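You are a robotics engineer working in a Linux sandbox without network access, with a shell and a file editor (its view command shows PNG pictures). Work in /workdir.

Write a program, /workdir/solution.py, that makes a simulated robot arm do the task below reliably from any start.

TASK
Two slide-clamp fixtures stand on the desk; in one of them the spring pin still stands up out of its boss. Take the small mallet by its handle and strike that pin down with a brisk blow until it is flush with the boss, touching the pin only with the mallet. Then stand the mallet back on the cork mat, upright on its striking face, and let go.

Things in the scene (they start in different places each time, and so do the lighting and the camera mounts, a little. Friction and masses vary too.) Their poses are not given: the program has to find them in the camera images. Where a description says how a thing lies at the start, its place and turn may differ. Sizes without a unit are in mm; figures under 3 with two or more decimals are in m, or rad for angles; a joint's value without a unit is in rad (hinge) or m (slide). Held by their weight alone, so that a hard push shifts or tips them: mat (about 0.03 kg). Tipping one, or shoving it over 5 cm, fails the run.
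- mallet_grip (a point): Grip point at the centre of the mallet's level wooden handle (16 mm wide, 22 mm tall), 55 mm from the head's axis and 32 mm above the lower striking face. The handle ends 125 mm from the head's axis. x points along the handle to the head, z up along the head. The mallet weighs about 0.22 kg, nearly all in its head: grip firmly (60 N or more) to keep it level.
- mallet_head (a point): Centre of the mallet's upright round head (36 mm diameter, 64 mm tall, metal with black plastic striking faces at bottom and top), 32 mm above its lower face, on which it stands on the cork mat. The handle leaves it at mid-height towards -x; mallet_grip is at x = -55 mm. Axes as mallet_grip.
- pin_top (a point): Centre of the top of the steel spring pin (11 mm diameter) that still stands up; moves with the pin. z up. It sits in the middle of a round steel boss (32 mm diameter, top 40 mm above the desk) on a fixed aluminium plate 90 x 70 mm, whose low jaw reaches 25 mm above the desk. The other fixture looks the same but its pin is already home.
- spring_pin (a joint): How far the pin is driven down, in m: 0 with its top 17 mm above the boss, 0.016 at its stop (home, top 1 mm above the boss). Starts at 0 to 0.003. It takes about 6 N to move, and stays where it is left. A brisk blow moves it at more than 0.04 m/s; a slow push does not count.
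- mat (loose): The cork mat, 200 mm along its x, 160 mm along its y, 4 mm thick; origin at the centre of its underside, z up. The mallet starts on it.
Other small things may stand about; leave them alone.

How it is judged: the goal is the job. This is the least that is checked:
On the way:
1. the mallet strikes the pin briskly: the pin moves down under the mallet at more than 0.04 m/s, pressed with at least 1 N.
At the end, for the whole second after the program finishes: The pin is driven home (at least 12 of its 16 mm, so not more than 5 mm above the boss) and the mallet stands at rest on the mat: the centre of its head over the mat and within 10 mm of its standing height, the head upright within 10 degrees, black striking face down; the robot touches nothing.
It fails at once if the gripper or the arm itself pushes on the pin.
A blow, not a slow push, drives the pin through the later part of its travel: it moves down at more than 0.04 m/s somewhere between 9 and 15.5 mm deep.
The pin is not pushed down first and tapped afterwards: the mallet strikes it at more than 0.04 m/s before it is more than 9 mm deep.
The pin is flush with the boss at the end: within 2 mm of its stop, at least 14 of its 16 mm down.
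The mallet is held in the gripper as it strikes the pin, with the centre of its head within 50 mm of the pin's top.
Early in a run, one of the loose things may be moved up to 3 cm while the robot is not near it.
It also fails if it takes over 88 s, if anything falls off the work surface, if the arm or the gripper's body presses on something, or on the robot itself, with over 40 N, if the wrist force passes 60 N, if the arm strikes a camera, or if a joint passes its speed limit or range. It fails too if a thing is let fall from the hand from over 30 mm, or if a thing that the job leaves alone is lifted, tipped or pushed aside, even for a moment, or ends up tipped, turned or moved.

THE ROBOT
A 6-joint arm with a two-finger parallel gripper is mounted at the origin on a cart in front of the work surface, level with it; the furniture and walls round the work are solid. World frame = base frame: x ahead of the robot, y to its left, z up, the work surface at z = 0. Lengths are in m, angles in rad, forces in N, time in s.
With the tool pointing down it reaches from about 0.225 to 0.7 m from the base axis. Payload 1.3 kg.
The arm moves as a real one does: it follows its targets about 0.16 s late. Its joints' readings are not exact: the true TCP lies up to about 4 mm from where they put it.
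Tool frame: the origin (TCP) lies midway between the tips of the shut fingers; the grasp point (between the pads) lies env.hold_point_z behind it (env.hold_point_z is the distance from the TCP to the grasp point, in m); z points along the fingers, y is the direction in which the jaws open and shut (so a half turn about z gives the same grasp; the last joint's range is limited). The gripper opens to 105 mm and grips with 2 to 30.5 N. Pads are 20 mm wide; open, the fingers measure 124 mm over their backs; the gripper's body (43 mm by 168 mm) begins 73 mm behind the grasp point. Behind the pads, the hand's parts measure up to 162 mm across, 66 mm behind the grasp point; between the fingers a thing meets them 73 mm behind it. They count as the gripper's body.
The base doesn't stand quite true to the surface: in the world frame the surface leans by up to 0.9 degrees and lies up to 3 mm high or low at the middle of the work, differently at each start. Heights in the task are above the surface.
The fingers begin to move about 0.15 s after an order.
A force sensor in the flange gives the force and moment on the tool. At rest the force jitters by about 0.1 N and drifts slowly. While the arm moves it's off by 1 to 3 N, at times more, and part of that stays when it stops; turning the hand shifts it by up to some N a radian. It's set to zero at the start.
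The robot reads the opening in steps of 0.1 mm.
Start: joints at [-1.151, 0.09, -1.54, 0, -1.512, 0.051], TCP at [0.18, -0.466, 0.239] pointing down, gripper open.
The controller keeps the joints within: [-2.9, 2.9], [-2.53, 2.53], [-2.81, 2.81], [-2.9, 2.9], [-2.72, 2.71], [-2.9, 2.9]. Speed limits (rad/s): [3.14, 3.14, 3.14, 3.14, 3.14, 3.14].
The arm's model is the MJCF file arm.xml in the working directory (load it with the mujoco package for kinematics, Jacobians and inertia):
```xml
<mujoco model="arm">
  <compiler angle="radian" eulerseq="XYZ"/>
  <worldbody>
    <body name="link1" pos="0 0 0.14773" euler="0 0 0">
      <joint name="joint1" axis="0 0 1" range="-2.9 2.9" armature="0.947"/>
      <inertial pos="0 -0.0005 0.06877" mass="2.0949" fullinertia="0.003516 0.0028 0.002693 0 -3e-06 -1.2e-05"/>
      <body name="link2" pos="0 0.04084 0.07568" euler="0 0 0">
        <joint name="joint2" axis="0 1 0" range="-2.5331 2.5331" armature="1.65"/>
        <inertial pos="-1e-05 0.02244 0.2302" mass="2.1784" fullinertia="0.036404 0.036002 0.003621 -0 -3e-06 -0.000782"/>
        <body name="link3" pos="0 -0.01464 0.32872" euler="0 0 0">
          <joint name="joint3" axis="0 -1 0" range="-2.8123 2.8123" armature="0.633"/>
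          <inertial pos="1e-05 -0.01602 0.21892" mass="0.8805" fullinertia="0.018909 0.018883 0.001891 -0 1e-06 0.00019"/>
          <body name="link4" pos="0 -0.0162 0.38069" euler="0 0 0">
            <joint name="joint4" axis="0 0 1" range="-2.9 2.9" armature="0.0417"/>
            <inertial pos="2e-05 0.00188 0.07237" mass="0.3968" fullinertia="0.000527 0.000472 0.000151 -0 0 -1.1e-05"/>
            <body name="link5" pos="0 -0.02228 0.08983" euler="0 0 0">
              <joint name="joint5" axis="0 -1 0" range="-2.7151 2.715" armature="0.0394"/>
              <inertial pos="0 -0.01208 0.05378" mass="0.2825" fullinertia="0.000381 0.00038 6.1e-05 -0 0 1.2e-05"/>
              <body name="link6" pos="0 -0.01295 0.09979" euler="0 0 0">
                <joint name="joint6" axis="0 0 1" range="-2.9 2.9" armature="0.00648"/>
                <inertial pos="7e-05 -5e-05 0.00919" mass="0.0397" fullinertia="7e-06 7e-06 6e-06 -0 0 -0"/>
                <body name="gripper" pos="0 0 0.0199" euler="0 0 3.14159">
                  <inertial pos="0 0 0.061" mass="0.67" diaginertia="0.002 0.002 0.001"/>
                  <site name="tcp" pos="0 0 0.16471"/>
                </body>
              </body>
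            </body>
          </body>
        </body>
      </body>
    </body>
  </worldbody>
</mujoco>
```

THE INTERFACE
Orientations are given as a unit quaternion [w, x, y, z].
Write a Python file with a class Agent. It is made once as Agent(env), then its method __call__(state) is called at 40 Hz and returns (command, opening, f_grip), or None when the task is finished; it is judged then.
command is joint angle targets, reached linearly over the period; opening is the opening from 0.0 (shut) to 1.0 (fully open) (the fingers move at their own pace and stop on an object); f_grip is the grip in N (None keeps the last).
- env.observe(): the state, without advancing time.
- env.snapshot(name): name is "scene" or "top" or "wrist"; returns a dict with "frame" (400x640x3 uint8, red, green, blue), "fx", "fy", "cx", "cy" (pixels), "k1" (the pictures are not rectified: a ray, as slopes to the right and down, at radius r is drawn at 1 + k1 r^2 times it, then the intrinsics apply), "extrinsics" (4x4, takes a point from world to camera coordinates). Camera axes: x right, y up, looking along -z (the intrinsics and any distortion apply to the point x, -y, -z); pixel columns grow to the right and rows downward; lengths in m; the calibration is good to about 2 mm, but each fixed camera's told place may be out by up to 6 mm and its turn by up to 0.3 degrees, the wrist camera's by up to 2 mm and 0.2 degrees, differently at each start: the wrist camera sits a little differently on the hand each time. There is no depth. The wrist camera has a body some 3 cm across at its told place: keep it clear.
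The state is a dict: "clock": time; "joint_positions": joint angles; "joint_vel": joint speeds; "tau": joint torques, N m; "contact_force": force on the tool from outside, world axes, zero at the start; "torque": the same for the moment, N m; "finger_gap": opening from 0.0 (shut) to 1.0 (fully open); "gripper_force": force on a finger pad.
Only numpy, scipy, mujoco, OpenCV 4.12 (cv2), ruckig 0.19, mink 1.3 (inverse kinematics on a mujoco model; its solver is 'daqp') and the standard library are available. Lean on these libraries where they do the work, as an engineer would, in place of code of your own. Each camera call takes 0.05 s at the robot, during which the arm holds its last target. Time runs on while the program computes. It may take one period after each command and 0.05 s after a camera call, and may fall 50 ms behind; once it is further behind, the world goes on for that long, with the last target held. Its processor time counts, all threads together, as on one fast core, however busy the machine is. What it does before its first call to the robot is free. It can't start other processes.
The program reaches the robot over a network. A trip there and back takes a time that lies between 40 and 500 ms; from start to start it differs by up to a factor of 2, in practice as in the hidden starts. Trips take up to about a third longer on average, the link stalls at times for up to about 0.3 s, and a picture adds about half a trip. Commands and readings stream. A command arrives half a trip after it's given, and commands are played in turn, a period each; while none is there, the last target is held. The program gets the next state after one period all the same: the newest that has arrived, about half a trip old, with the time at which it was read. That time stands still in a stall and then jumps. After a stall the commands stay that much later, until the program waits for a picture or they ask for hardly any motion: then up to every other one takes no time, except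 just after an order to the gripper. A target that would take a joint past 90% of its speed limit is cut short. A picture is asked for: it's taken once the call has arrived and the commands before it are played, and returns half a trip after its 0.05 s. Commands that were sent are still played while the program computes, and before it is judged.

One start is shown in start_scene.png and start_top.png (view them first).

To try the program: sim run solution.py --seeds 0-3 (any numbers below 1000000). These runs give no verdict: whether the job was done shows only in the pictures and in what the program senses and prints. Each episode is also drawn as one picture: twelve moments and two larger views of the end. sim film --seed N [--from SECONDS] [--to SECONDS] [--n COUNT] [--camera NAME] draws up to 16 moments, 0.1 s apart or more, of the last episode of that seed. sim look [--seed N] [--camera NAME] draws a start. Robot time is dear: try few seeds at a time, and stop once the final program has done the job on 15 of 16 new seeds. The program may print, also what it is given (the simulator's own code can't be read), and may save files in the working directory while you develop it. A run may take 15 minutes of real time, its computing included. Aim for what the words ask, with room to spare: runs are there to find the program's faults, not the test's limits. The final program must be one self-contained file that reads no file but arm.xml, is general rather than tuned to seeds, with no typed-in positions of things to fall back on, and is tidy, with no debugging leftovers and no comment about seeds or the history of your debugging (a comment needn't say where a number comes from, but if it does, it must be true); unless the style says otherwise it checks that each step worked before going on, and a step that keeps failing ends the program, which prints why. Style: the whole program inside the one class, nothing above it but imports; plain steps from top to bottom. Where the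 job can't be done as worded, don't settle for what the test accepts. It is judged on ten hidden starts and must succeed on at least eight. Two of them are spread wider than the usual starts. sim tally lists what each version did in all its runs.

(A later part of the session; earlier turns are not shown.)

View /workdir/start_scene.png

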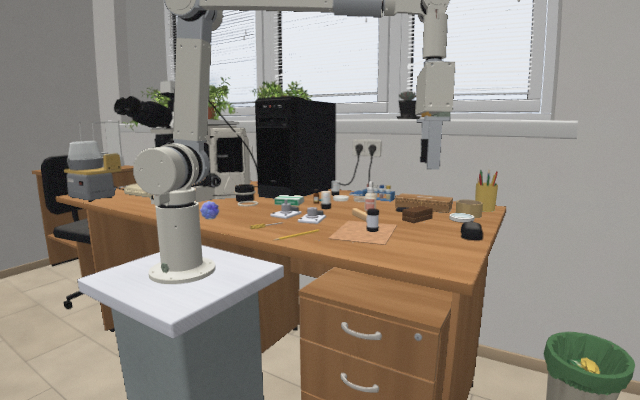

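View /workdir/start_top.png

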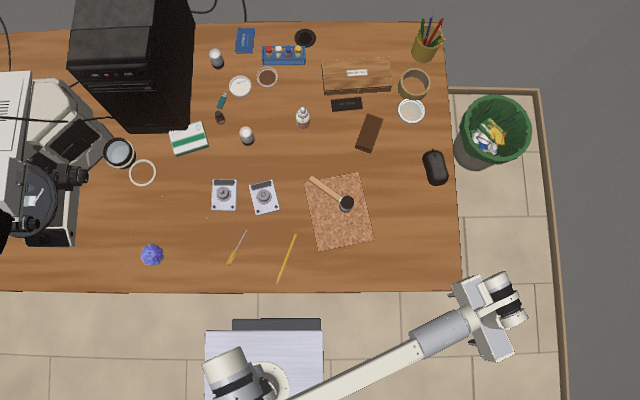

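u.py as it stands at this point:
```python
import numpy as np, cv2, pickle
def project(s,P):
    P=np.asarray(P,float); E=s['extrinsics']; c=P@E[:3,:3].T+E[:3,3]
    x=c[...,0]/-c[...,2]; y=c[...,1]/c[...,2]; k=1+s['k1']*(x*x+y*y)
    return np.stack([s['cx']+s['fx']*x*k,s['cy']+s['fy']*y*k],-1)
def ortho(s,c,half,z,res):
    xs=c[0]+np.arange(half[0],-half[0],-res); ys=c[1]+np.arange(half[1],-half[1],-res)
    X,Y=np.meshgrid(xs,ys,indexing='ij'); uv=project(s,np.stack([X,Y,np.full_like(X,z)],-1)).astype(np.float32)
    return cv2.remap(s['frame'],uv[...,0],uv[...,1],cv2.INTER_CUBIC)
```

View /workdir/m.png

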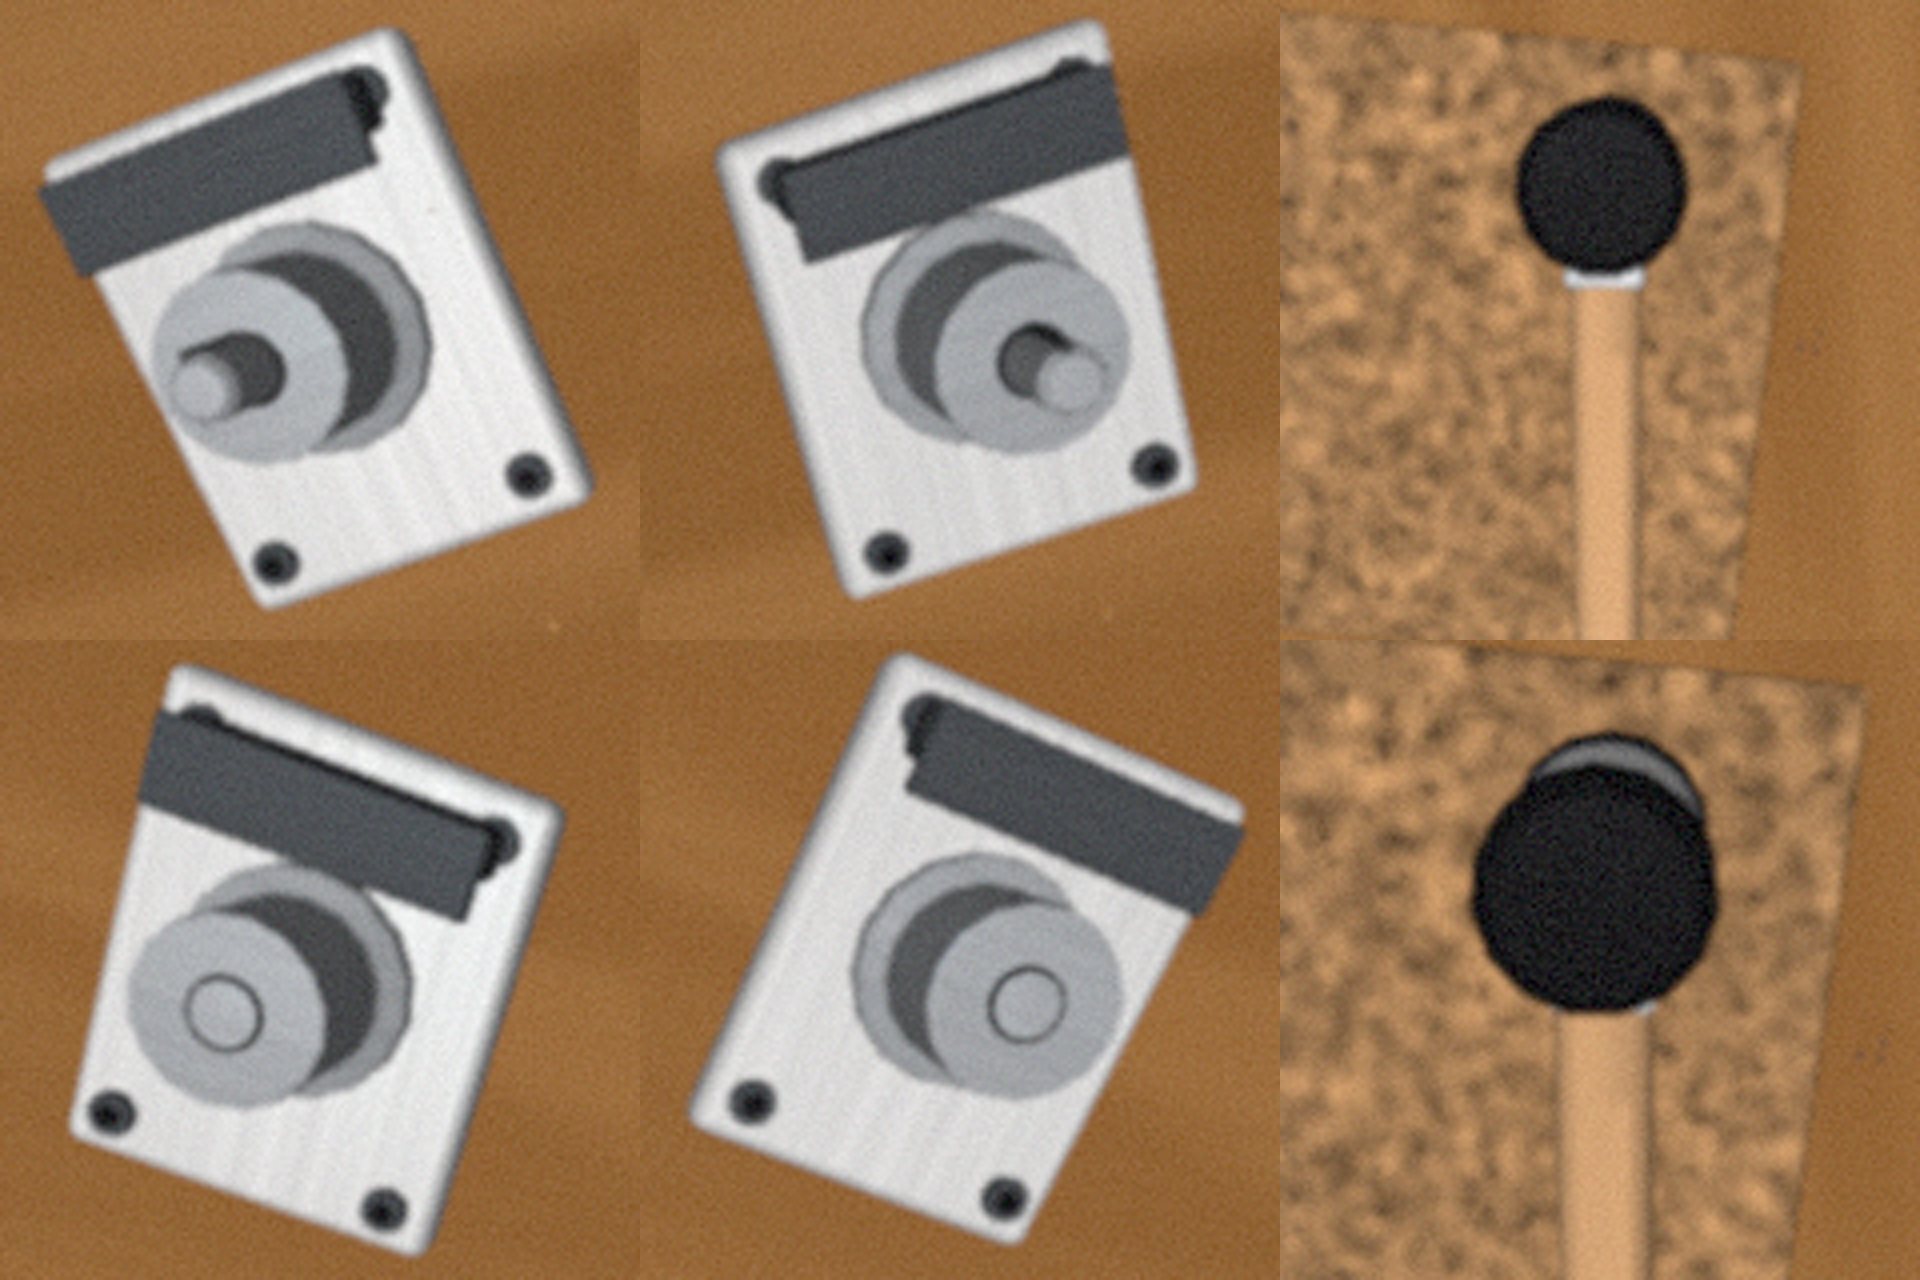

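```bash
cd /workdir; python -c "
from u import *
o=pickle.load(open('d/p0.pkl','rb'))
S,L=pickle.load(open('d/p1.pkl','rb'))
a=cv2.resize(o['top']['frame'][0:260,0:320,::-1],None,fx=3,fy=3,interpolation=cv2.INTER_CUBIC)
b=cv2.resize(o['scene']['frame'][20:280,60:380,::-1],None,fx=3,fy=3,interpolation=cv2.INTER_CUBIC)
cv2.imwrite('m.png',np.hstack([a,b]))
cv2.imwrite('m2.png',cv2.convertScaleAbs(ortho(S['B2'],(0.492,-0.26),(0.04,0.07),0.068,0.0001)[...,::-1],alpha=2.5))
print(np.linalg.inv(S['B2']['extrinsics'])[:3,3])"
```

View /workdir/m.png

View /workdir/m2.png

```text
[ 0.53526921 -0.1257154   0.25408413]
```

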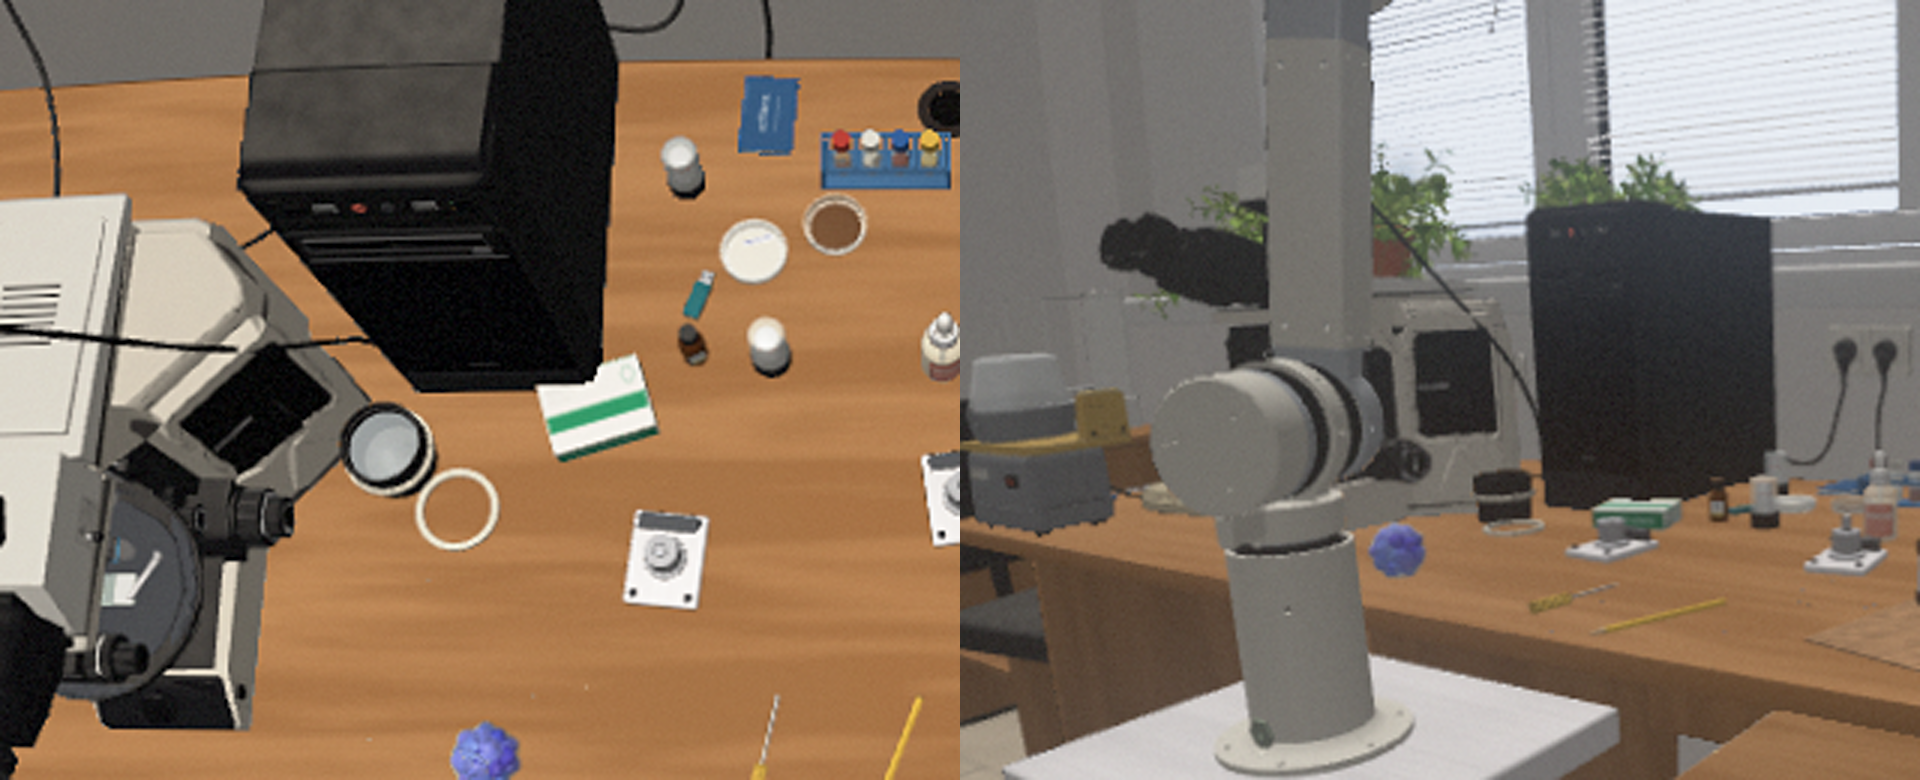

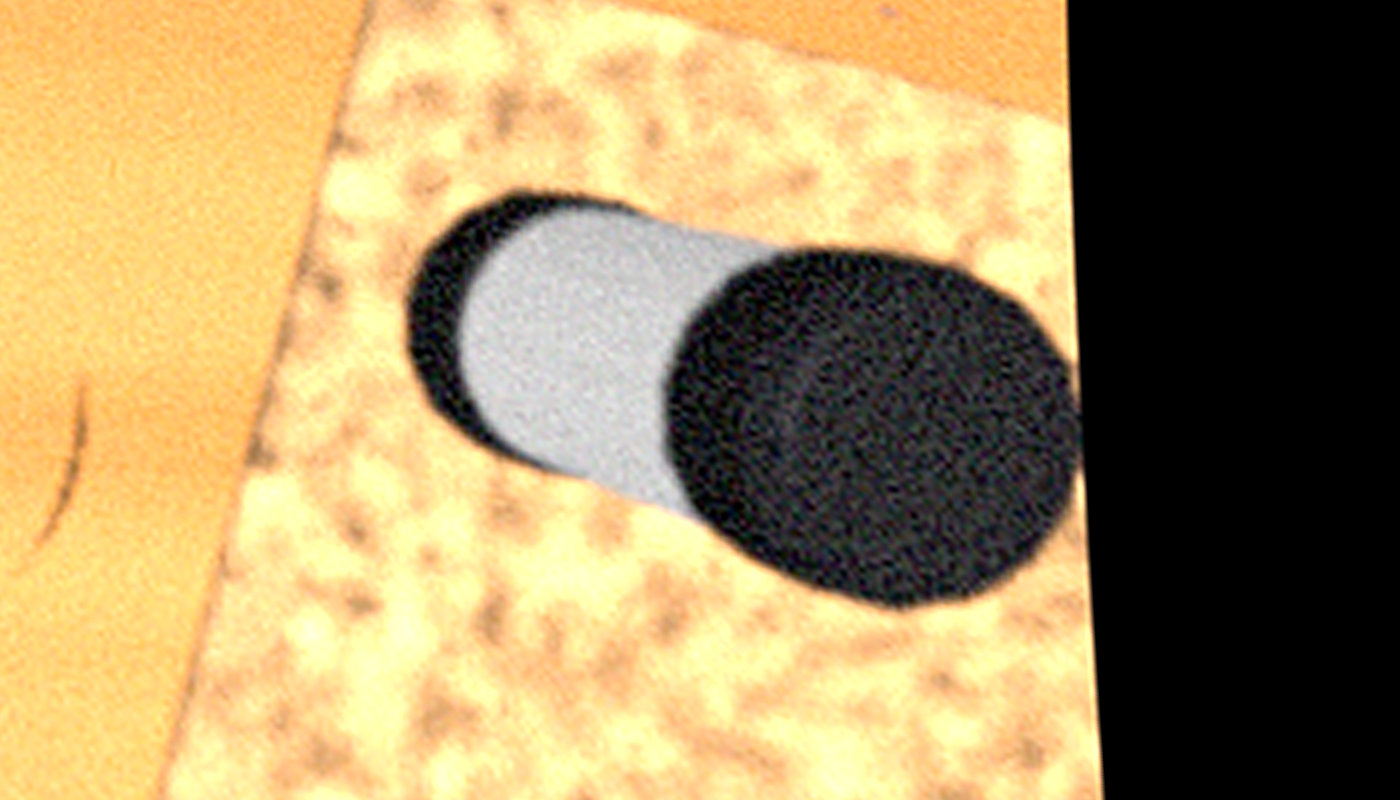

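```bash
cd /workdir; python -c "
from u import *
S,L=pickle.load(open('d/p1.pkl','rb'))
for st,p,T in L[-62:]: print(round(st['clock'],3),(p[:3]*1e3).round(1),(T[:3,3]*1e3).round(1),st['contact_force'].round(1),st['torque'].round(3))
"
```

```text
14.958 [ 482.4 -338.2  200. ] [ 465.4 -241.2  204. ] [-11.1 -15.1   0.5] [-0.492  0.353  0.17 ]
14.983 [ 482.4 -338.2  200. ] [ 466.8 -249.4  204. ] [-11.5 -14.5  -1.3] [-0.507  0.365  0.178]
15.008 [ 482.4 -338.2  200. ] [ 468.2 -257.6  204. ] [-10.6 -16.1  -0.9] [-0.507  0.33   0.162]
15.025 [ 482.4 -338.2  200. ] [ 469.2 -263.1  204.1] [-10.9 -15.9  -1.2] [-0.524  0.36   0.171]
15.05 [ 482.4 -338.2  200. ] [ 470.6 -271.1  204.1] [-10.5 -16.8   1.1] [-0.561  0.335  0.179]
15.075 [ 482.4 -338.2  200. ] [ 472.  -279.   204.1] [-10.2 -15.3   0.8] [-0.559  0.327  0.175]
15.1 [ 482.4 -338.2  200. ] [ 473.3 -286.5  204.1] [-10.1 -14.6   0.5] [-0.567  0.335  0.172]
15.125 [ 482.4 -338.2  200. ] [ 474.6 -293.7  204.1] [-10.5 -15.7  -0.3] [-0.566  0.347  0.184]
15.142 [ 482.4 -338.2  200. ] [ 475.3 -298.2  204.1] [-10.8 -15.9  -0.4] [-0.592  0.319  0.188]
15.167 [ 482.4 -338.2  200. ] [ 476.4 -304.5  204. ] [-10.5 -15.2   0. ] [-0.588  0.325  0.183]
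15.192 [ 482.4 -338.2  200. ] [ 477.3 -310.3  203.9] [ -7.7 -16.1   0.9] [-0.583  0.292  0.178]
15.25 [ 482.4 -338.2  200. ] [ 479.1 -321.6  203.6] [ -8.5 -16.4  -0.8] [-0.608  0.306  0.183]
15.275 [ 482.4 -338.2  200. ] [ 479.7 -325.4  203.5] [ -8.3 -17.   -0.8] [-0.604  0.283  0.183]
15.292 [ 482.4 -338.2  200. ] [ 480.1 -327.6  203.5] [ -8.3 -16.6  -0.7] [-0.618  0.268  0.181]
15.317 [ 482.4 -338.2  200. ] [ 480.5 -330.4  203.3] [ -9.4 -16.9  -0.7] [-0.593  0.302  0.178]
15.342 [ 482.4 -338.2  200. ] [ 480.8 -332.7  203.2] [ -9.2 -17.2  -1.6] [-0.599  0.281  0.183]
15.942 [ 482.4 -338.2  200. ] [ 482.5 -337.9  200.2] [ -8.4 -15.9  -0.5] [-0.548  0.285  0.188]
15.967 [ 482.4 -338.2  199.8] [ 482.5 -337.9  200.1] [ -8.3 -15.9  -0.5] [-0.546  0.285  0.186]
15.992 [ 482.4 -338.1  199.3] [ 482.5 -338.   200.1] [ -8.6 -16.   -0.4] [-0.541  0.298  0.172]
16.0 [ 482.5 -337.9  198.3] [ 482.5 -337.9  200.1] [ -8.4 -16.   -0.3] [-0.543  0.289  0.179]
16.017 [ 482.5 -337.5  196.8] [ 482.5 -338.   200.1] [ -8.5 -16.   -0.4] [-0.548  0.286  0.182]
16.042 [ 482.6 -337.   194.6] [ 482.5 -338.   200.1] [ -8.3 -16.2  -0.4] [-0.545  0.28   0.195]
16.067 [ 482.7 -336.4  191.8] [ 482.5 -338.   200.1] [ -8.3 -16.2  -0.5] [-0.549  0.286  0.182]
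16.117 [ 482.8 -335.7  188.3] [ 482.4 -338.1  200. ] [ -8.5 -15.9  -0.4] [-0.549  0.293  0.17 ]
16.142 [ 483.  -334.8  184.3] [ 482.4 -338.1  200. ] [ -8.5 -15.9  -0.4] [-0.551  0.297  0.182]
16.167 [ 483.1 -333.7  179.6] [ 482.4 -338.1  200. ] [ -8.5 -16.   -0.5] [-0.549  0.286  0.184]
16.192 [ 483.3 -332.6  174.3] [ 482.4 -338.2  200. ] [ -8.2 -16.   -0.5] [-0.551  0.278  0.176]
16.217 [ 483.5 -331.3  168.5] [ 482.4 -338.2  200. ] [ -8.6 -16.   -0.3] [-0.549  0.285  0.188]
16.242 [ 483.7 -330.   162.4] [ 482.4 -338.2  200. ] [ -8.6 -16.1  -0.2] [-0.553  0.289  0.182]
16.267 [ 484.  -328.6  156.1] [ 482.4 -338.2  200. ] [ -8.6 -16.2  -0.2] [-0.542  0.294  0.17 ]
16.267 [ 484.2 -327.2  149.7] [ 482.4 -338.2  200. ] [ -8.6 -16.2  -0.2] [-0.542  0.294  0.17 ]
16.275 [ 484.4 -325.8  143.5] [ 482.4 -338.2  200. ] [ -8.6 -16.   -0.2] [-0.55   0.292  0.183]
16.3 [ 484.6 -324.5  137.6] [ 482.4 -338.2  200. ] [ -8.5 -16.2  -0.4] [-0.548  0.291  0.183]
16.325 [ 484.8 -323.3  132.1] [ 482.4 -338.2  200. ] [ -8.8 -16.1  -0.2] [-0.54   0.292  0.175]
16.392 [ 485.  -322.3  127.2] [ 482.4 -338.2  200. ] [ -8.7 -16.   -0.2] [-0.561  0.289  0.173]
16.4 [ 485.1 -321.3  122.9] [ 482.4 -338.2  200. ] [ -8.8 -16.1  -0.3] [-0.553  0.296  0.185]
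16.4 [ 485.3 -320.5  119.3] [ 482.4 -338.2  200. ] [ -8.8 -16.1  -0.3] [-0.553  0.296  0.185]
16.4 [ 485.4 -319.9  116.3] [ 482.4 -338.2  200. ] [ -8.8 -16.1  -0.3] [-0.553  0.296  0.185]
16.483 [ 485.5 -319.3  113.9] [ 482.6 -338.4  200. ] [ -8.7 -15.8  -0.6] [-0.539  0.323  0.181]
16.508 [ 485.5 -318.9  112.1] [ 483.1 -338.7  199.9] [ -8.1 -15.8   0.2] [-0.552  0.267  0.178]
16.533 [ 485.6 -318.7  111. ] [ 483.5 -338.9  199.2] [ -8.6 -16.3   0.9] [-0.578  0.262  0.174]
16.558 [ 485.6 -318.6  110.3] [ 483.7 -339.   197.7] [ -8.8 -17.1   0.4] [-0.579  0.285  0.192]
16.583 [ 485.6 -318.5  110.1] [ 483.8 -338.9  195.5] [ -9.1 -17.    0.4] [-0.594  0.287  0.179]
16.608 [ 485.6 -318.5  110. ] [ 483.8 -338.5  192.6] [ -8.6 -16.9   0.4] [-0.582  0.3    0.172]
16.633 [ 485.6 -318.5  110. ] [ 483.8 -337.8  189. ] [ -8.5 -16.3   0.3] [-0.564  0.293  0.184]
16.658 [ 485.6 -318.5  110. ] [ 483.6 -336.8  184.8] [ -8.9 -17.1   0.3] [-0.588  0.282  0.176]
16.675 [ 485.6 -318.5  110. ] [ 483.4 -336.   181.9] [ -8.8 -16.5   0.3] [-0.595  0.28   0.199]
16.7 [ 485.6 -318.5  110. ] [ 482.9 -334.9  178. ] [ -9.6 -15.5  -0.9] [-0.539  0.319  0.178]
16.725 [ 485.6 -318.5  110. ] [ 482.7 -333.9  174.7] [ -8.7 -15.9  -0.9] [-0.572  0.303  0.186]
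16.758 [ 485.6 -318.5  110. ] [ 482.9 -333.   170.8] [ -9.  -16.3  -0.2] [-0.577  0.314  0.181]
16.783 [ 485.6 -318.5  110. ] [ 483.4 -332.4  167.6] [ -8.9 -17.2   0.2] [-0.611  0.281  0.201]
16.8 [ 485.6 -318.5  110. ] [ 483.7 -331.8  165.2] [ -8.1 -16.7   0.6] [-0.593  0.28   0.194]
16.825 [ 485.6 -318.5  110. ] [ 484.1 -330.9  161.1] [ -7.5 -16.1   1.8] [-0.577  0.272  0.181]
16.85 [ 485.6 -318.5  110. ] [ 484.4 -329.8  156.3] [ -8.5 -17.1   1.2] [-0.57   0.292  0.186]
16.892 [ 485.6 -318.5  110. ] [ 484.6 -327.8  147.7] [ -7.1 -17.5   0.2] [-0.591  0.274  0.179]
16.917 [ 485.6 -318.5  110. ] [ 484.7 -326.5  142.3] [ -8.2 -16.8  -1. ] [-0.574  0.269  0.178]
16.933 [ 485.6 -318.5  110. ] [ 484.6 -325.7  138.8] [ -7.9 -17.9  -1.1] [-0.587  0.287  0.198]
16.95 [ 485.6 -318.5  110. ] [ 484.6 -324.9  135.4] [ -8.9 -18.   -1. ] [-0.597  0.313  0.2  ]
16.975 [ 485.6 -318.5  110. ] [ 484.5 -323.7  130.6] [ -9.1 -16.7  -0.4] [-0.569  0.297  0.196]
17.0 [ 485.6 -318.5  110. ] [ 484.5 -322.6  126.2] [ -8.6 -17.3  -0.5] [-0.579  0.285  0.188]
17.025 [ 485.6 -318.5  110. ] [ 484.4 -321.7  122.4] [ -9. -16.   1.] [-0.544  0.306  0.18 ]
17.05 [ 485.6 -318.5  110. ] [ 484.4 -320.9  119.1] [ -8.  -16.8  -0. ] [-0.554  0.29   0.171]
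```

```bash
cd /workdir; cat > solution.py <<'E'
import cv2
import mink
import mujoco
import numpy as np
import ruckig
from scipy import ndimage, optimize
from scipy.spatial.transform import Rotation


class Agent:
    """Drives the raised spring pin home with the mallet, then stands the mallet on the mat.

    The job is the generator `job`; each `yield` in it lets one control period pass.
    A pose is (x, y, z, yaw, pitch) of the TCP: yaw is the heading of the tool's x axis, which
    points along the handle to the head, and a positive pitch lowers the head. Units: m, rad, N, s.
    """

    PERIOD = 0.025

    # The things.
    PLATE_SIZE = (0.090, 0.070)
    PLATE_TOP = 0.010
    BOSS_RADIUS = 0.016
    BOSS_TOP = 0.040
    PIN_RADIUS = 0.0055
    PIN_UP = 0.017            # pin top above the boss, fully raised
    PIN_HOME = 0.001          # pin top above the boss, at its stop
    MAT_SIZE = (0.200, 0.160)
    MAT_TOP = 0.004
    HEAD_RADIUS = 0.018
    HEAD_HEIGHT = 0.064
    CAP_DEPTH = 0.011         # height of the head's black end caps
    HANDLE_WIDTH = 0.016
    HANDLE_HEIGHT = 0.022
    FULL_OPENING = 0.105

    # The method.
    GRIP_FORCE = 30.5         # the most this gripper gives
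    GRIP_LEVER = 0.038        # head axis to grip: short, so that the handle does not turn in the pads
    TRAVEL_Z = 0.16
    VIEW_Z = 0.115
    BLOW_SPEED = 0.25
    BLOW_RUN_UP = 0.025
    BLOW_FOLLOW = 0.003       # how far past the pin's stop the blow is aimed
    ATTEMPTS = 3

    class Failure(Exception):
        """A step that could not be done."""

    def __init__(self, env):
        self.env = env
        model = mujoco.MjModel.from_xml_path("arm.xml")
        self.target = mink.Configuration(model)
        self.measured = mink.Configuration(model)
        self.tcp_task = mink.FrameTask("tcp", "site", position_cost=1.0, orientation_cost=0.3)
        speeds = {model.joint(j).name: 2.5 for j in range(model.njnt)}
        self.limits = [mink.ConfigurationLimit(model), mink.VelocityLimit(model, speeds)]
        self.opening = 1.0
        self.state = None
        self.pose = None
        self.steps = self.job()

    def __call__(self, state):
        self.state = state
        try:
            next(self.steps)
        except StopIteration:
            return None
        except self.Failure as failure:
            print(f"Stopped: {failure}")
            return None
        return self.target.q.copy(), self.opening, self.GRIP_FORCE

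    # ------------------------------------------------------------------ the job

    def job(self):
        self.target.update(np.array(self.state["joint_positions"]))
        tcp = self.tcp()
        self.pose = np.array([*tcp[:3, 3], np.arctan2(tcp[1, 0], tcp[0, 0]), 0.0])

        fixtures, mat, head, handle_yaw = yield from self.survey()
        boss = yield from self.choose_fixture(fixtures)
        mat_z = yield from self.take_mallet(head, handle_yaw)
        pin_is_home = yield from self.drive_pin(boss)
        yield from self.stand_mallet(np.array([*mat, mat_z]))
        if not pin_is_home:
            raise self.Failure("the pin is still not flush after repeated blows")
        print("Done: the pin is home and the mallet stands on the mat.")

#JOB

    # ------------------------------------------------------------------ motion

    def tcp(self):
        """The tool frame according to the latest joint readings, as a 4x4 matrix."""
        self.measured.update(np.array(self.state["joint_positions"]))
        return self.measured.get_transform_frame_to_world("tcp", "site").as_matrix()

    def aim(self, pose):
        """Sets the joint targets for a pose close to the current one."""
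        self.pose = np.array(pose, float)
        turn = Rotation.from_euler("ZYX", [pose[3], pose[4], np.pi]).as_matrix()
        self.tcp_task.set_target(
            mink.SE3.from_rotation_and_translation(mink.SO3.from_matrix(turn), self.pose[:3]))
        step = self.PERIOD / 2
        for _ in range(2):
            velocity = mink.solve_ik(self.target, [self.tcp_task], step, "daqp", 1e-6, limits=self.limits)
            self.target.integrate_inplace(velocity, step)

    def move(self, pose, speed=0.35, acceleration=1.0):
        """Streams a smooth straight move to the pose."""
        plan = ruckig.InputParameter(5)
        plan.current_position = list(self.pose)
        plan.target_position = list(pose)
        plan.max_velocity = [speed] * 3 + [1.3, 0.6]
        plan.max_acceleration = [acceleration] * 3 + [4.0, 3.0]
        plan.max_jerk = [20 * acceleration] * 3 + [40.0, 30.0]
        plan.synchronization = ruckig.Synchronization.Phase
        path = ruckig.Trajectory(5)
        ruckig.Ruckig(5).calculate(plan, path)
        for k in range(1, int(path.duration / self.PERIOD) + 2):
            self.aim(path.at_time(min(k * self.PERIOD, path.duration))[0])
            yield

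    def move_z(self, z, **pace):
        yield from self.move([*self.pose[:2], z, *self.pose[3:]], **pace)

    def travel(self, pose):
        """Goes up, across above everything on the desk, and down to the pose."""
        height = max(self.TRAVEL_Z, pose[2])
        if self.pose[2] < self.TRAVEL_Z:
            yield from self.move_z(height)
        yield from self.move([*pose[:2], height, *pose[3:]])
        yield from self.move(pose)

    def wait(self, seconds):
        for _ in range(round(seconds / self.PERIOD)):
            yield

    def settle(self):
        """Waits until the readings show the arm at its target."""
        for _ in range(round(3.0 / self.PERIOD)):
            yield
            if (np.linalg.norm(self.tcp()[:3, 3] - self.pose[:3]) < 0.0015
                    and np.abs(self.state["joint_vel"]).max() < 0.03):
                return
        raise self.Failure(f"the arm did not come to rest at {self.pose[:3].round(3)}")

    # ------------------------------------------------------------------ pictures

    def picture(self, camera="wrist"):
        """Takes a picture once the arm has played its commands and caught up with them."""
        yield from self.wait(0.4)
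        view = self.env.snapshot(camera)
        view["grey"] = cv2.GaussianBlur(view["frame"].mean(axis=2, dtype=np.float32), (0, 0), 0.7)
        view["eye"] = np.linalg.inv(view["extrinsics"])[:3, 3]
        yield
        return view

    @staticmethod
    def pixels(view, points):
        """Row and column at which world points (..., 3) are drawn."""
        local = points @ view["extrinsics"][:3, :3].T + view["extrinsics"][:3, 3]
        right, down = -local[..., 0] / local[..., 2], local[..., 1] / local[..., 2]
        stretch = 1 + view["k1"] * (right ** 2 + down ** 2)
        return np.array([view["cy"] + view["fy"] * down * stretch, view["cx"] + view["fx"] * right * stretch])

    def sample(self, view, points, image=None):
        """Brightness at world points (..., 3)."""
        image = view["grey"] if image is None else image
        return ndimage.map_coordinates(image, self.pixels(view, points), output=np.float32, order=1, mode="nearest")

    @staticmethod
    def heading(yaw):
        """Level unit vectors along a yaw and to the left of it."""
        cos, sin, zero = np.cos(yaw), np.sin(yaw), np.zeros_like(yaw)
        return np.stack([cos, sin, zero], axis=-1), np.stack([-sin, cos, zero], axis=-1)

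    @staticmethod
    def grid(*axes):
        return np.stack(np.meshgrid(*axes, indexing="ij"), axis=-1)

    def desk_map(self, view, z, cell):
        """The reachable part of the desk at height z: world points and their colours."""
        points = self.grid(np.arange(0.1, 0.86, cell), np.arange(-0.72, 0.72, cell), [z])[:, :, 0]
        rows, columns = self.pixels(view, points).astype(np.float32)
        return points, cv2.remap(view["frame"], columns, rows, cv2.INTER_LINEAR).astype(np.float32)

    @staticmethod
    def match_turned(image, template, turns, method):
        """Best match of a square template centred on each cell, over the given turns in degrees."""
        half = len(template) // 2
        padded = cv2.copyMakeBorder(image, half, half, half, half, cv2.BORDER_REPLICATE)
        return np.max([cv2.matchTemplate(padded, ndimage.rotate(template, turn, reshape=False, order=1, mode="nearest"), method)
                       for turn in turns], axis=0)

    def find_fixtures(self, view):
        """Likely boss positions in the top picture, best first: a grey plate with bare wood around it."""
        cell = 0.003
        points, colour = self.desk_map(view, self.PLATE_TOP, cell)
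        greyness = np.clip((colour[..., 2] / (colour[..., 0] + 5) - 0.55) / 0.2, 0, 1)
        greyness[colour.max(axis=2) < 0.25 * np.median(colour[..., 0])] = 0
        offset = np.abs(self.grid(*[np.arange(-24, 25) * cell] * 2))
        outside = (offset - np.array(self.PLATE_SIZE) / 2).max(axis=2)
        plate, border = outside < 0, (outside > 0.004) & (outside < 0.014)
        template = (plate / plate.sum() - border / border.sum()).astype(np.float32)
        score = self.match_turned(greyness, template, range(0, 180, 10), cv2.TM_CCORR)
        peaks = (score == ndimage.maximum_filter(score, 21)) & (score > 0.6)
        peaks &= np.linalg.norm(points, axis=2) < 0.74
        print(np.c_[points[peaks],score[peaks]].round(3))#DEV
        return [np.array([*p[:2], self.BOSS_TOP]) for p in points[peaks][np.argsort(-score[peaks])]]

    def find_mat(self, view):
        """Centre of the mat in the top picture: a rectangle of speckled brown on smooth wood."""
        cell = 0.003
        points, colour = self.desk_map(view, self.MAT_TOP, cell)
        red = np.log(colour[..., 0] + 10)
        brown = (colour[..., 2] < 0.7 * colour[..., 0]) & (colour[..., 0] > 0.4 * np.median(colour[..., 0]))
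        # Speckle changes in both directions, whereas wood grain and edges change in one.
        speckle = np.sqrt(np.maximum(cv2.cornerMinEigenVal(red, 5), 0)) * ndimage.binary_erosion(brown, iterations=2)
        floor = np.median(speckle[speckle > 0])
        speckled = np.clip(speckle / floor / 2 - 1, 0, 1).astype(np.float32)
        offset = np.abs(self.grid(*[np.arange(-48, 49) * cell] * 2))
        mat = (offset - np.array(self.MAT_SIZE) / 2).max(axis=2) < 0
        score = self.match_turned(speckled, (mat / mat.sum()).astype(np.float32), range(0, 180, 10), cv2.TM_CCORR)
        score[np.linalg.norm(points, axis=2) > 0.74] = 0
        best = np.unravel_index(score.argmax(), score.shape)
        print('mat',points[best].round(3),score[best]); self.dbg=speckled#DEV
        return points[best][:2] if score[best] > 0.35 else None

    def rim_step(self, view, centres, radius, width, skirt=0.0):
        """Brightness step, outside against inside, at points round level circles with centres (n, 3).

        With a skirt, the outline is that of an upright cylinder of that depth below the circle.
        """
        spokes = self.heading(np.linspace(0, 2 * np.pi, 32, endpoint=False))[0]
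        rims = centres[:, None] + radius * spokes
        rims[..., 2] -= skirt * (((view["eye"] - rims) * spokes).sum(axis=-1) > 0)
        outer, inner = self.sample(view, rims + width * spokes), self.sample(view, rims - width * spokes)
        return (outer - inner) / (outer + inner + 10)

    def boss_score(self, views, centres, width):
        """How well the top of a boss at each centre explains the pictures, 0 to 1."""
        steps = [self.rim_step(view, centres, self.BOSS_RADIUS, width) for view in views]
        return np.tanh(np.abs(steps) / 0.12).mean(axis=(0, 2))

    def cap_score(self, views, centres, width):
        """How well the mallet's black cap, with its top at each centre, explains the pictures, up to 1."""
        steps = [self.rim_step(view, centres, self.HEAD_RADIUS, width, self.CAP_DEPTH) for view in views]
        return np.tanh(np.array(steps) / 0.4).mean(axis=(0, 2))

    def fit(self, score, views, guess, reach, rise=0.0):
        """Finds the best scoring centre within `reach` sideways of the guess and `rise` above or below it."""
        cell = 0.002
        across = np.arange(-round(reach / cell), round(reach / cell) + 1) * cell
        upward = np.arange(-round(rise / cell), round(rise / cell) + 1) * cell
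        centres = guess + self.grid(across, across, upward).reshape(-1, 3)
        start = centres[score(views, centres, 0.002).argmax()]
        free = np.eye(3)[:3 if rise else 2]
        best = optimize.minimize(
            lambda shift: -score(views, (start + shift @ free)[None], 0.0009)[0], np.zeros(len(free)),
            method="Nelder-Mead",
            options={"initial_simplex": 0.001 * np.eye(len(free) + 1, len(free)), "xatol": 5e-5, "fatol": 1e-3})
        return start + best.x @ free, -best.fun

    def find_handle(self, view, top):
        """Yaw from handle to head, offset of the head's axis from the handle's line, and contrast."""
        yaws = np.radians(np.arange(-180, 180, 0.5))
        along, left = self.heading(yaws)
        middle = top - [0, 0, (self.HEAD_HEIGHT - self.HANDLE_HEIGHT) / 2]
        line = middle - np.linspace(0.04, 0.115, 30)[:, None, None] * along
        blue = cv2.GaussianBlur(view["frame"][..., 2].astype(np.float32), (0, 0), 0.7)
        strip = lambda *offsets: np.mean([np.median(self.sample(view, line + o * left, blue), axis=0) for o in offsets], axis=0)
        inner = strip(-0.005, -0.002, 0.002, 0.005)
        outer = np.maximum(strip(0.010, 0.013), strip(-0.010, -0.013))
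        contrast = ndimage.gaussian_filter1d((inner - outer) / (inner + outer + 10), 2, mode="wrap")
        return yaws[contrast.argmax()], contrast.max()
E
cat > t.py <<'E'
from u import *
import time,sys
from solution import Agent
A=Agent(None)
def prep(v):
    v=dict(v); v["grey"] = cv2.GaussianBlur(v["frame"].mean(axis=2, dtype=np.float32), (0, 0), 0.7); v["eye"] = np.linalg.inv(v["extrinsics"])[:3, 3]; return v
if __name__=='__main__':
  o=pickle.load(open('d/p0.pkl','rb')); ims=[]
  for f in [f'pics/look_{i}.png' for i in range(1,9)]+['start_top.png']:
    v=dict(o['top']); v['frame']=cv2.imread(f)[...,::-1].copy(); v=prep(v); t=time.time()
    F=A.find_fixtures(v); m=A.find_mat(v)
    h,s=A.fit(A.cap_score,[v],np.array([*m,0.068]),0.12); y,c=A.find_handle(v,h); print(h.round(3),s,np.degrees(y),c,time.time()-t)
    im=v['frame'][...,::-1].copy()
    for p in F+[np.r_[m,0],h,h-0.1*A.heading(y)[0]-[0,0,.021]]: cv2.circle(im,tuple(project(v,p).round().astype(int)),3,(0,0,255),-1)
    d=cv2.cvtColor((A.dbg[::-1,::-1]*255).astype(np.uint8),cv2.COLOR_GRAY2BGR); im[-127:,:240]=cv2.resize(d,(240,127)); ims.append(im)
  cv2.imwrite('m.png',np.vstack([np.hstack(ims[3*r:3*r+3]) for r in range(3)]))
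  S,L=pickle.load(open('d/p1.pkl','rb')); S={k:prep(v) for k,v in S.items()}
  for n,c in (('B',(0.608,-0.130,.04)),('A',(0.547,0.149,.04))):
    t=time.time(); print(A.fit(A.boss_score,[S[n+'0'],S[n+'1']],np.array(c),0.022,0.012),time.time()-t)
  for r in (0.017,0.0175,0.018,0.0185):
   for d in (0.008,0.010,0.012,0.014):
    A.HEAD_RADIUS=r;A.CAP_DEPTH=d; h,s=A.fit(A.cap_score,[S['B2'],S['M0'],S['M1']],np.array([.492,-.279,.068]),0.01,0.006); print(r,d,h.round(4),s,[np.round(A.find_handle(S[k],h),3) for k in ('M0','M1')])
E
python t.py
```

View /workdir/m.png

```text
[[ 0.547  0.15   0.01   0.991]
 [ 0.607 -0.129  0.01   0.989]
 [ 0.697  0.222  0.01   0.774]]
mat [ 0.427 -0.315  0.004] 0.9168035
[ 0.492 -0.28   0.068] 0.359521746635437 81.5 0.12650849 0.4463226795196533
[[0.481 0.087 0.01  0.984]
 [0.589 0.21  0.01  0.993]]
mat [ 0.55  -0.234  0.004] 0.9189479
[ 0.589 -0.223  0.068] 0.4081842601299286 68.0 0.060897436 0.34618568420410156
[[0.58  0.123 0.01  0.994]
 [0.592 0.015 0.01  0.988]]
mat [ 0.445 -0.357  0.004] 0.9162271
[ 0.456 -0.33   0.068] 0.3182899057865143 52.0 0.11751034 0.37683773040771484
[[ 0.505  0.144  0.01   0.994]
 [ 0.55  -0.048  0.01   0.98 ]]
mat [ 0.442 -0.318  0.004] 0.9272012
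[ 0.481 -0.306  0.068] 0.3341212272644043 -101.0 0.19805692 0.3729395866394043
[[ 0.547  0.111  0.01   0.998]
 [ 0.568 -0.027  0.01   0.998]
 [ 0.661  0.255  0.01   0.775]]
mat [ 0.502 -0.24   0.004] 0.9265774
[ 0.494 -0.266  0.068] 0.3852369785308838 -49.5 0.12226003 0.39621543884277344
[[0.496 0.033 0.01  0.98 ]
 [0.586 0.165 0.01  0.987]
 [0.685 0.237 0.01  0.849]]
mat [ 0.433 -0.255  0.004] 0.9185823
[ 0.461 -0.267  0.068] 0.32567012310028076 43.0 0.12993152 0.3515653610229492
[[ 0.58  -0.054  0.01   0.973]
 [ 0.601  0.054  0.01   0.999]]
mat [ 0.406 -0.27   0.004] 0.9252227
[ 0.385 -0.303  0.068] 0.2577078938484192 -66.0 0.09073361 0.34705090522766113
[[0.553 0.252 0.01  0.999]
 [0.589 0.024 0.01  0.998]]
mat [ 0.532 -0.258  0.004] 0.92741835
[ 0.462 -0.26   0.068] 0.3669598698616028 1.0 0.20594057 0.3437001705169678
[[0.517 0.03  0.01  0.983]
 [0.523 0.144 0.01  1.   ]
 [0.688 0.252 0.01  0.758]]
mat [ 0.472 -0.18   0.004] 0.9142723
[ 0.487 -0.197  0.068] 0.3014378547668457 -128.0 0.08814784 0.34119582176208496
(array([ 0.60427798, -0.13071314,  0.04459104]), np.float64(0.6809614896774292)) 0.2260289192199707
(array([0.54328795, 0.14805521, 0.04549744]), np.float64(0.689391016960144)) 0.16943883895874023
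0.017 0.008 [ 0.4945 -0.2814  0.0713] 0.6090943217277527 [array([1.396, 0.139]), array([1.396, 0.145])]
0.017 0.01 [ 0.4944 -0.2815  0.0713] 0.6049996018409729 [array([1.396, 0.138]), array([1.396, 0.144])]
0.017 0.012 [ 0.4944 -0.2813  0.0728] 0.5922796726226807 [array([1.405, 0.139]), array([1.396, 0.144])]
0.017 0.014 [ 0.4943 -0.2817  0.071 ] 0.6054226756095886 [array([1.405, 0.139]), array([1.405, 0.144])]
0.0175 0.008 [ 0.4943 -0.2817  0.0694] 0.5793207883834839 [array([1.405, 0.139]), array([1.405, 0.146])]
0.0175 0.01 [ 0.4943 -0.2819  0.0684] 0.5740557909011841 [array([1.396, 0.14 ]), array([1.396, 0.145])]
0.0175 0.012 [ 0.4943 -0.282   0.0688] 0.5702080130577087 [array([1.396, 0.14 ]), array([1.396, 0.146])]
0.0175 0.014 [ 0.4942 -0.282   0.0687] 0.5601022243499756 [array([1.396, 0.139]), array([1.405, 0.145])]
0.018 0.008 [ 0.494  -0.2828  0.0622] 0.5619933009147644 [array([1.396, 0.142]), array([1.396, 0.144])]
0.018 0.01 [ 0.4935 -0.2831  0.059 ] 0.5661627650260925 [array([1.405, 0.14 ]), array([1.396, 0.143])]
0.018 0.012 [ 0.4939 -0.2829  0.0619] 0.5493432283401489 [array([1.396, 0.142]), array([1.396, 0.145])]
0.018 0.014 [ 0.4939 -0.2831  0.0619] 0.5438351035118103 [array([1.396, 0.142]), array([1.396, 0.144])]
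0.0185 0.008 [ 0.4937 -0.283   0.0614] 0.4872727394104004 [array([1.405, 0.142]), array([1.396, 0.147])]
0.0185 0.01 [ 0.4935 -0.2835  0.0581] 0.5183542966842651 [array([1.405, 0.141]), array([1.396, 0.144])]
0.0185 0.012 [ 0.4937 -0.2834  0.0607] 0.46885955333709717 [array([1.405, 0.142]), array([1.396, 0.147])]
0.0185 0.014 [ 0.4936 -0.2834  0.0612] 0.4481959342956543 [array([1.405, 0.142]), array([1.396, 0.146])]
```

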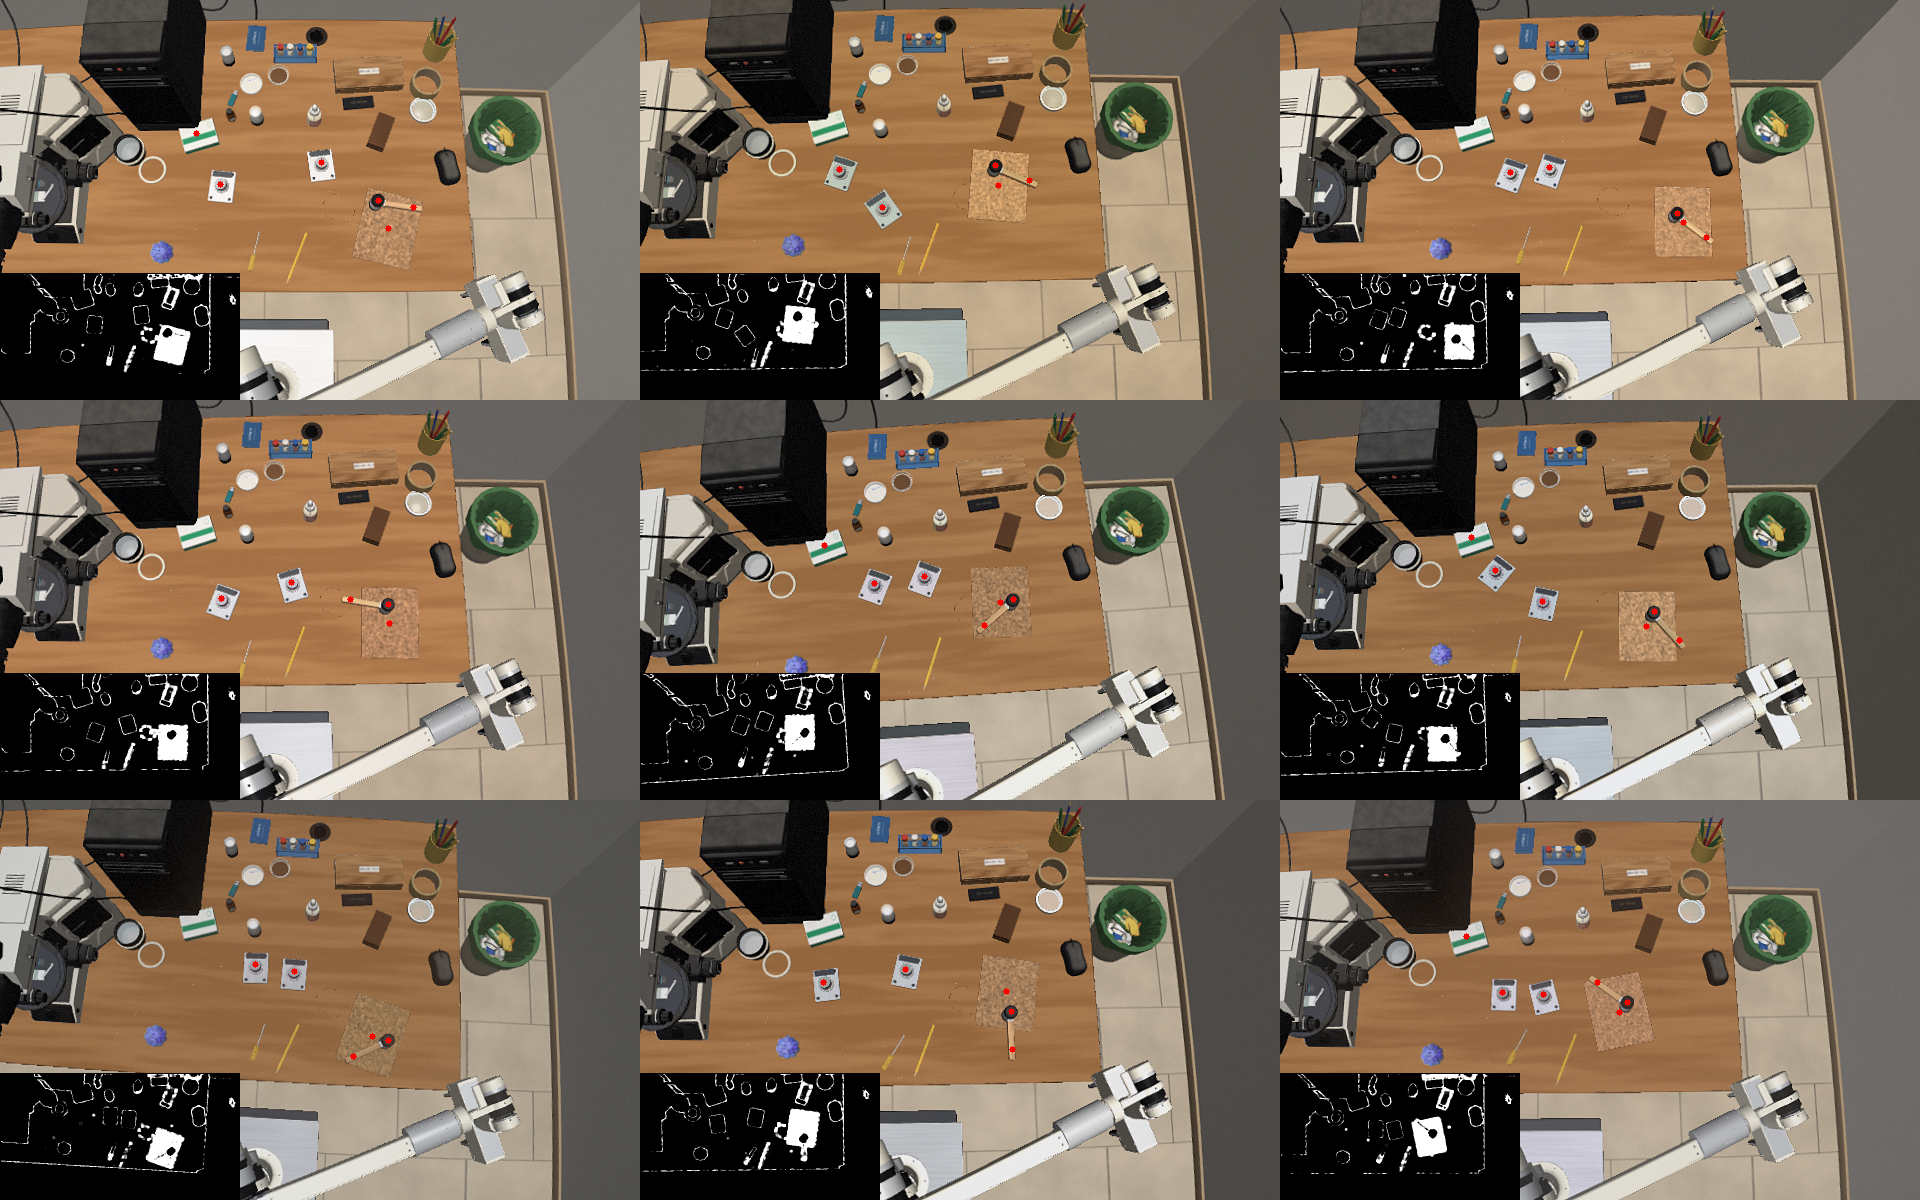

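```bash
cd /workdir; cat > t2.py <<'E'
from t import *
np.set_printoptions(linewidth=220,suppress=True)
S,L=pickle.load(open('d/p1.pkl','rb')); S={k:prep(v) for k,v in S.items()}
for n,c in (('B',(0.608,-0.130,.04)),('A',(0.547,0.149,.04))):
    V=[S[n+'0'],S[n+'1']]; b,s=A.fit(A.boss_score,V,np.array(c),0.022,0.012)
    hs=np.arange(-4,26)*0.001
    for v in V:
        d=v['eye']-b; d[2]=0; d/=np.linalg.norm(d)
        print(n,A.sample(v,b+0.0055*d+hs[:,None]*[0,0,1]).round().astype(int), A.sample(v,(b+0.016*d-[0,0,0.01])[None]))
    for r in (0.0045,0.005,0.0055):
        print(r,(np.mean([np.abs(A.rim_step(v,b+hs[:,None]*[0,0,1],r,0.0008)).mean(1) for v in V],0)*1000).round().astype(int))
# mat height by texture
for z in np.arange(0.002,0.014,0.001):
    P=A.grid(np.arange(0.42,0.46,0.001),np.arange(-0.32,-0.28,0.001),[z]); print(round(z,3),np.corrcoef(A.sample(S['M0'],P).ravel(),A.sample(S['B2'],P).ravel())[0,1].round(3),end='; ')
E
python t2.py
```

```text
B [120  96  74  56  51  51  53  55  56  55  55  55  55  55  55  56  59  68  79  90  99 110 121 132 140 142 141 139 138 138] [55.19705]
B [128 127 123 115 100  82  68  58  60  62  65  67  67  67  67  67  67  67  67  68  72  79  91 102 111 117 121 126 130 131] [65.908195]
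0.0045 [172 159 138 115 102  88  78  75  72  69  68  67  68  72  79  86  89  89  87  84  81  72  62  60  61  60  52  44  37  30]
0.005 [177 182 174 157 138 124 105  95  90  86  81  78  78  77  83  89  91  91  89  91  89  84  80  77  72  63  54  44  34  25]
0.0055 [163 180 187 181 165 143 127 108  94  87  85  80  76  76  76  77  78  81  84  83  83  88  92  90  80  66  56  45  33  24]
A [138 134 124 109  95  92 104 122 134 141 142 141 139 139 139 138 137 136 135 135 134 134 133 129 117 106 104 116 127 131] [56.37211]
A [129 128 122 114 102  91  89  95 109 121 129 133 134 133 132 132 132 131 131 131 130 129 129 129 129 130 130 129 125 118] [68.46508]
0.0045 [84 82 72 61 76 93 92 75 58 55 56 52 45 38 32 25 20 17 14 12 13 16 22 24 26 30 28 25 22 19]
0.005 [74 88 92 87 81 85 84 82 80 75 66 54 44 35 30 25 22 17 14 13 13 17 24 27 24 27 30 28 22 21]
0.0055 [ 63  78  96 109 110 102 103 105 103  90  71  56  44  35  29  24  20  17  15  14  17  20  24  26  27  25  27  26  27  32]
0.002 -0.142; 0.003 -0.119; 0.004 -0.095; 0.005 -0.069; 0.006 -0.041; 0.007 -0.012; 0.008 0.016; 0.009 0.038; 0.01 0.053; 0.011 0.06; 0.012 0.055; 0.013 0.043;
```

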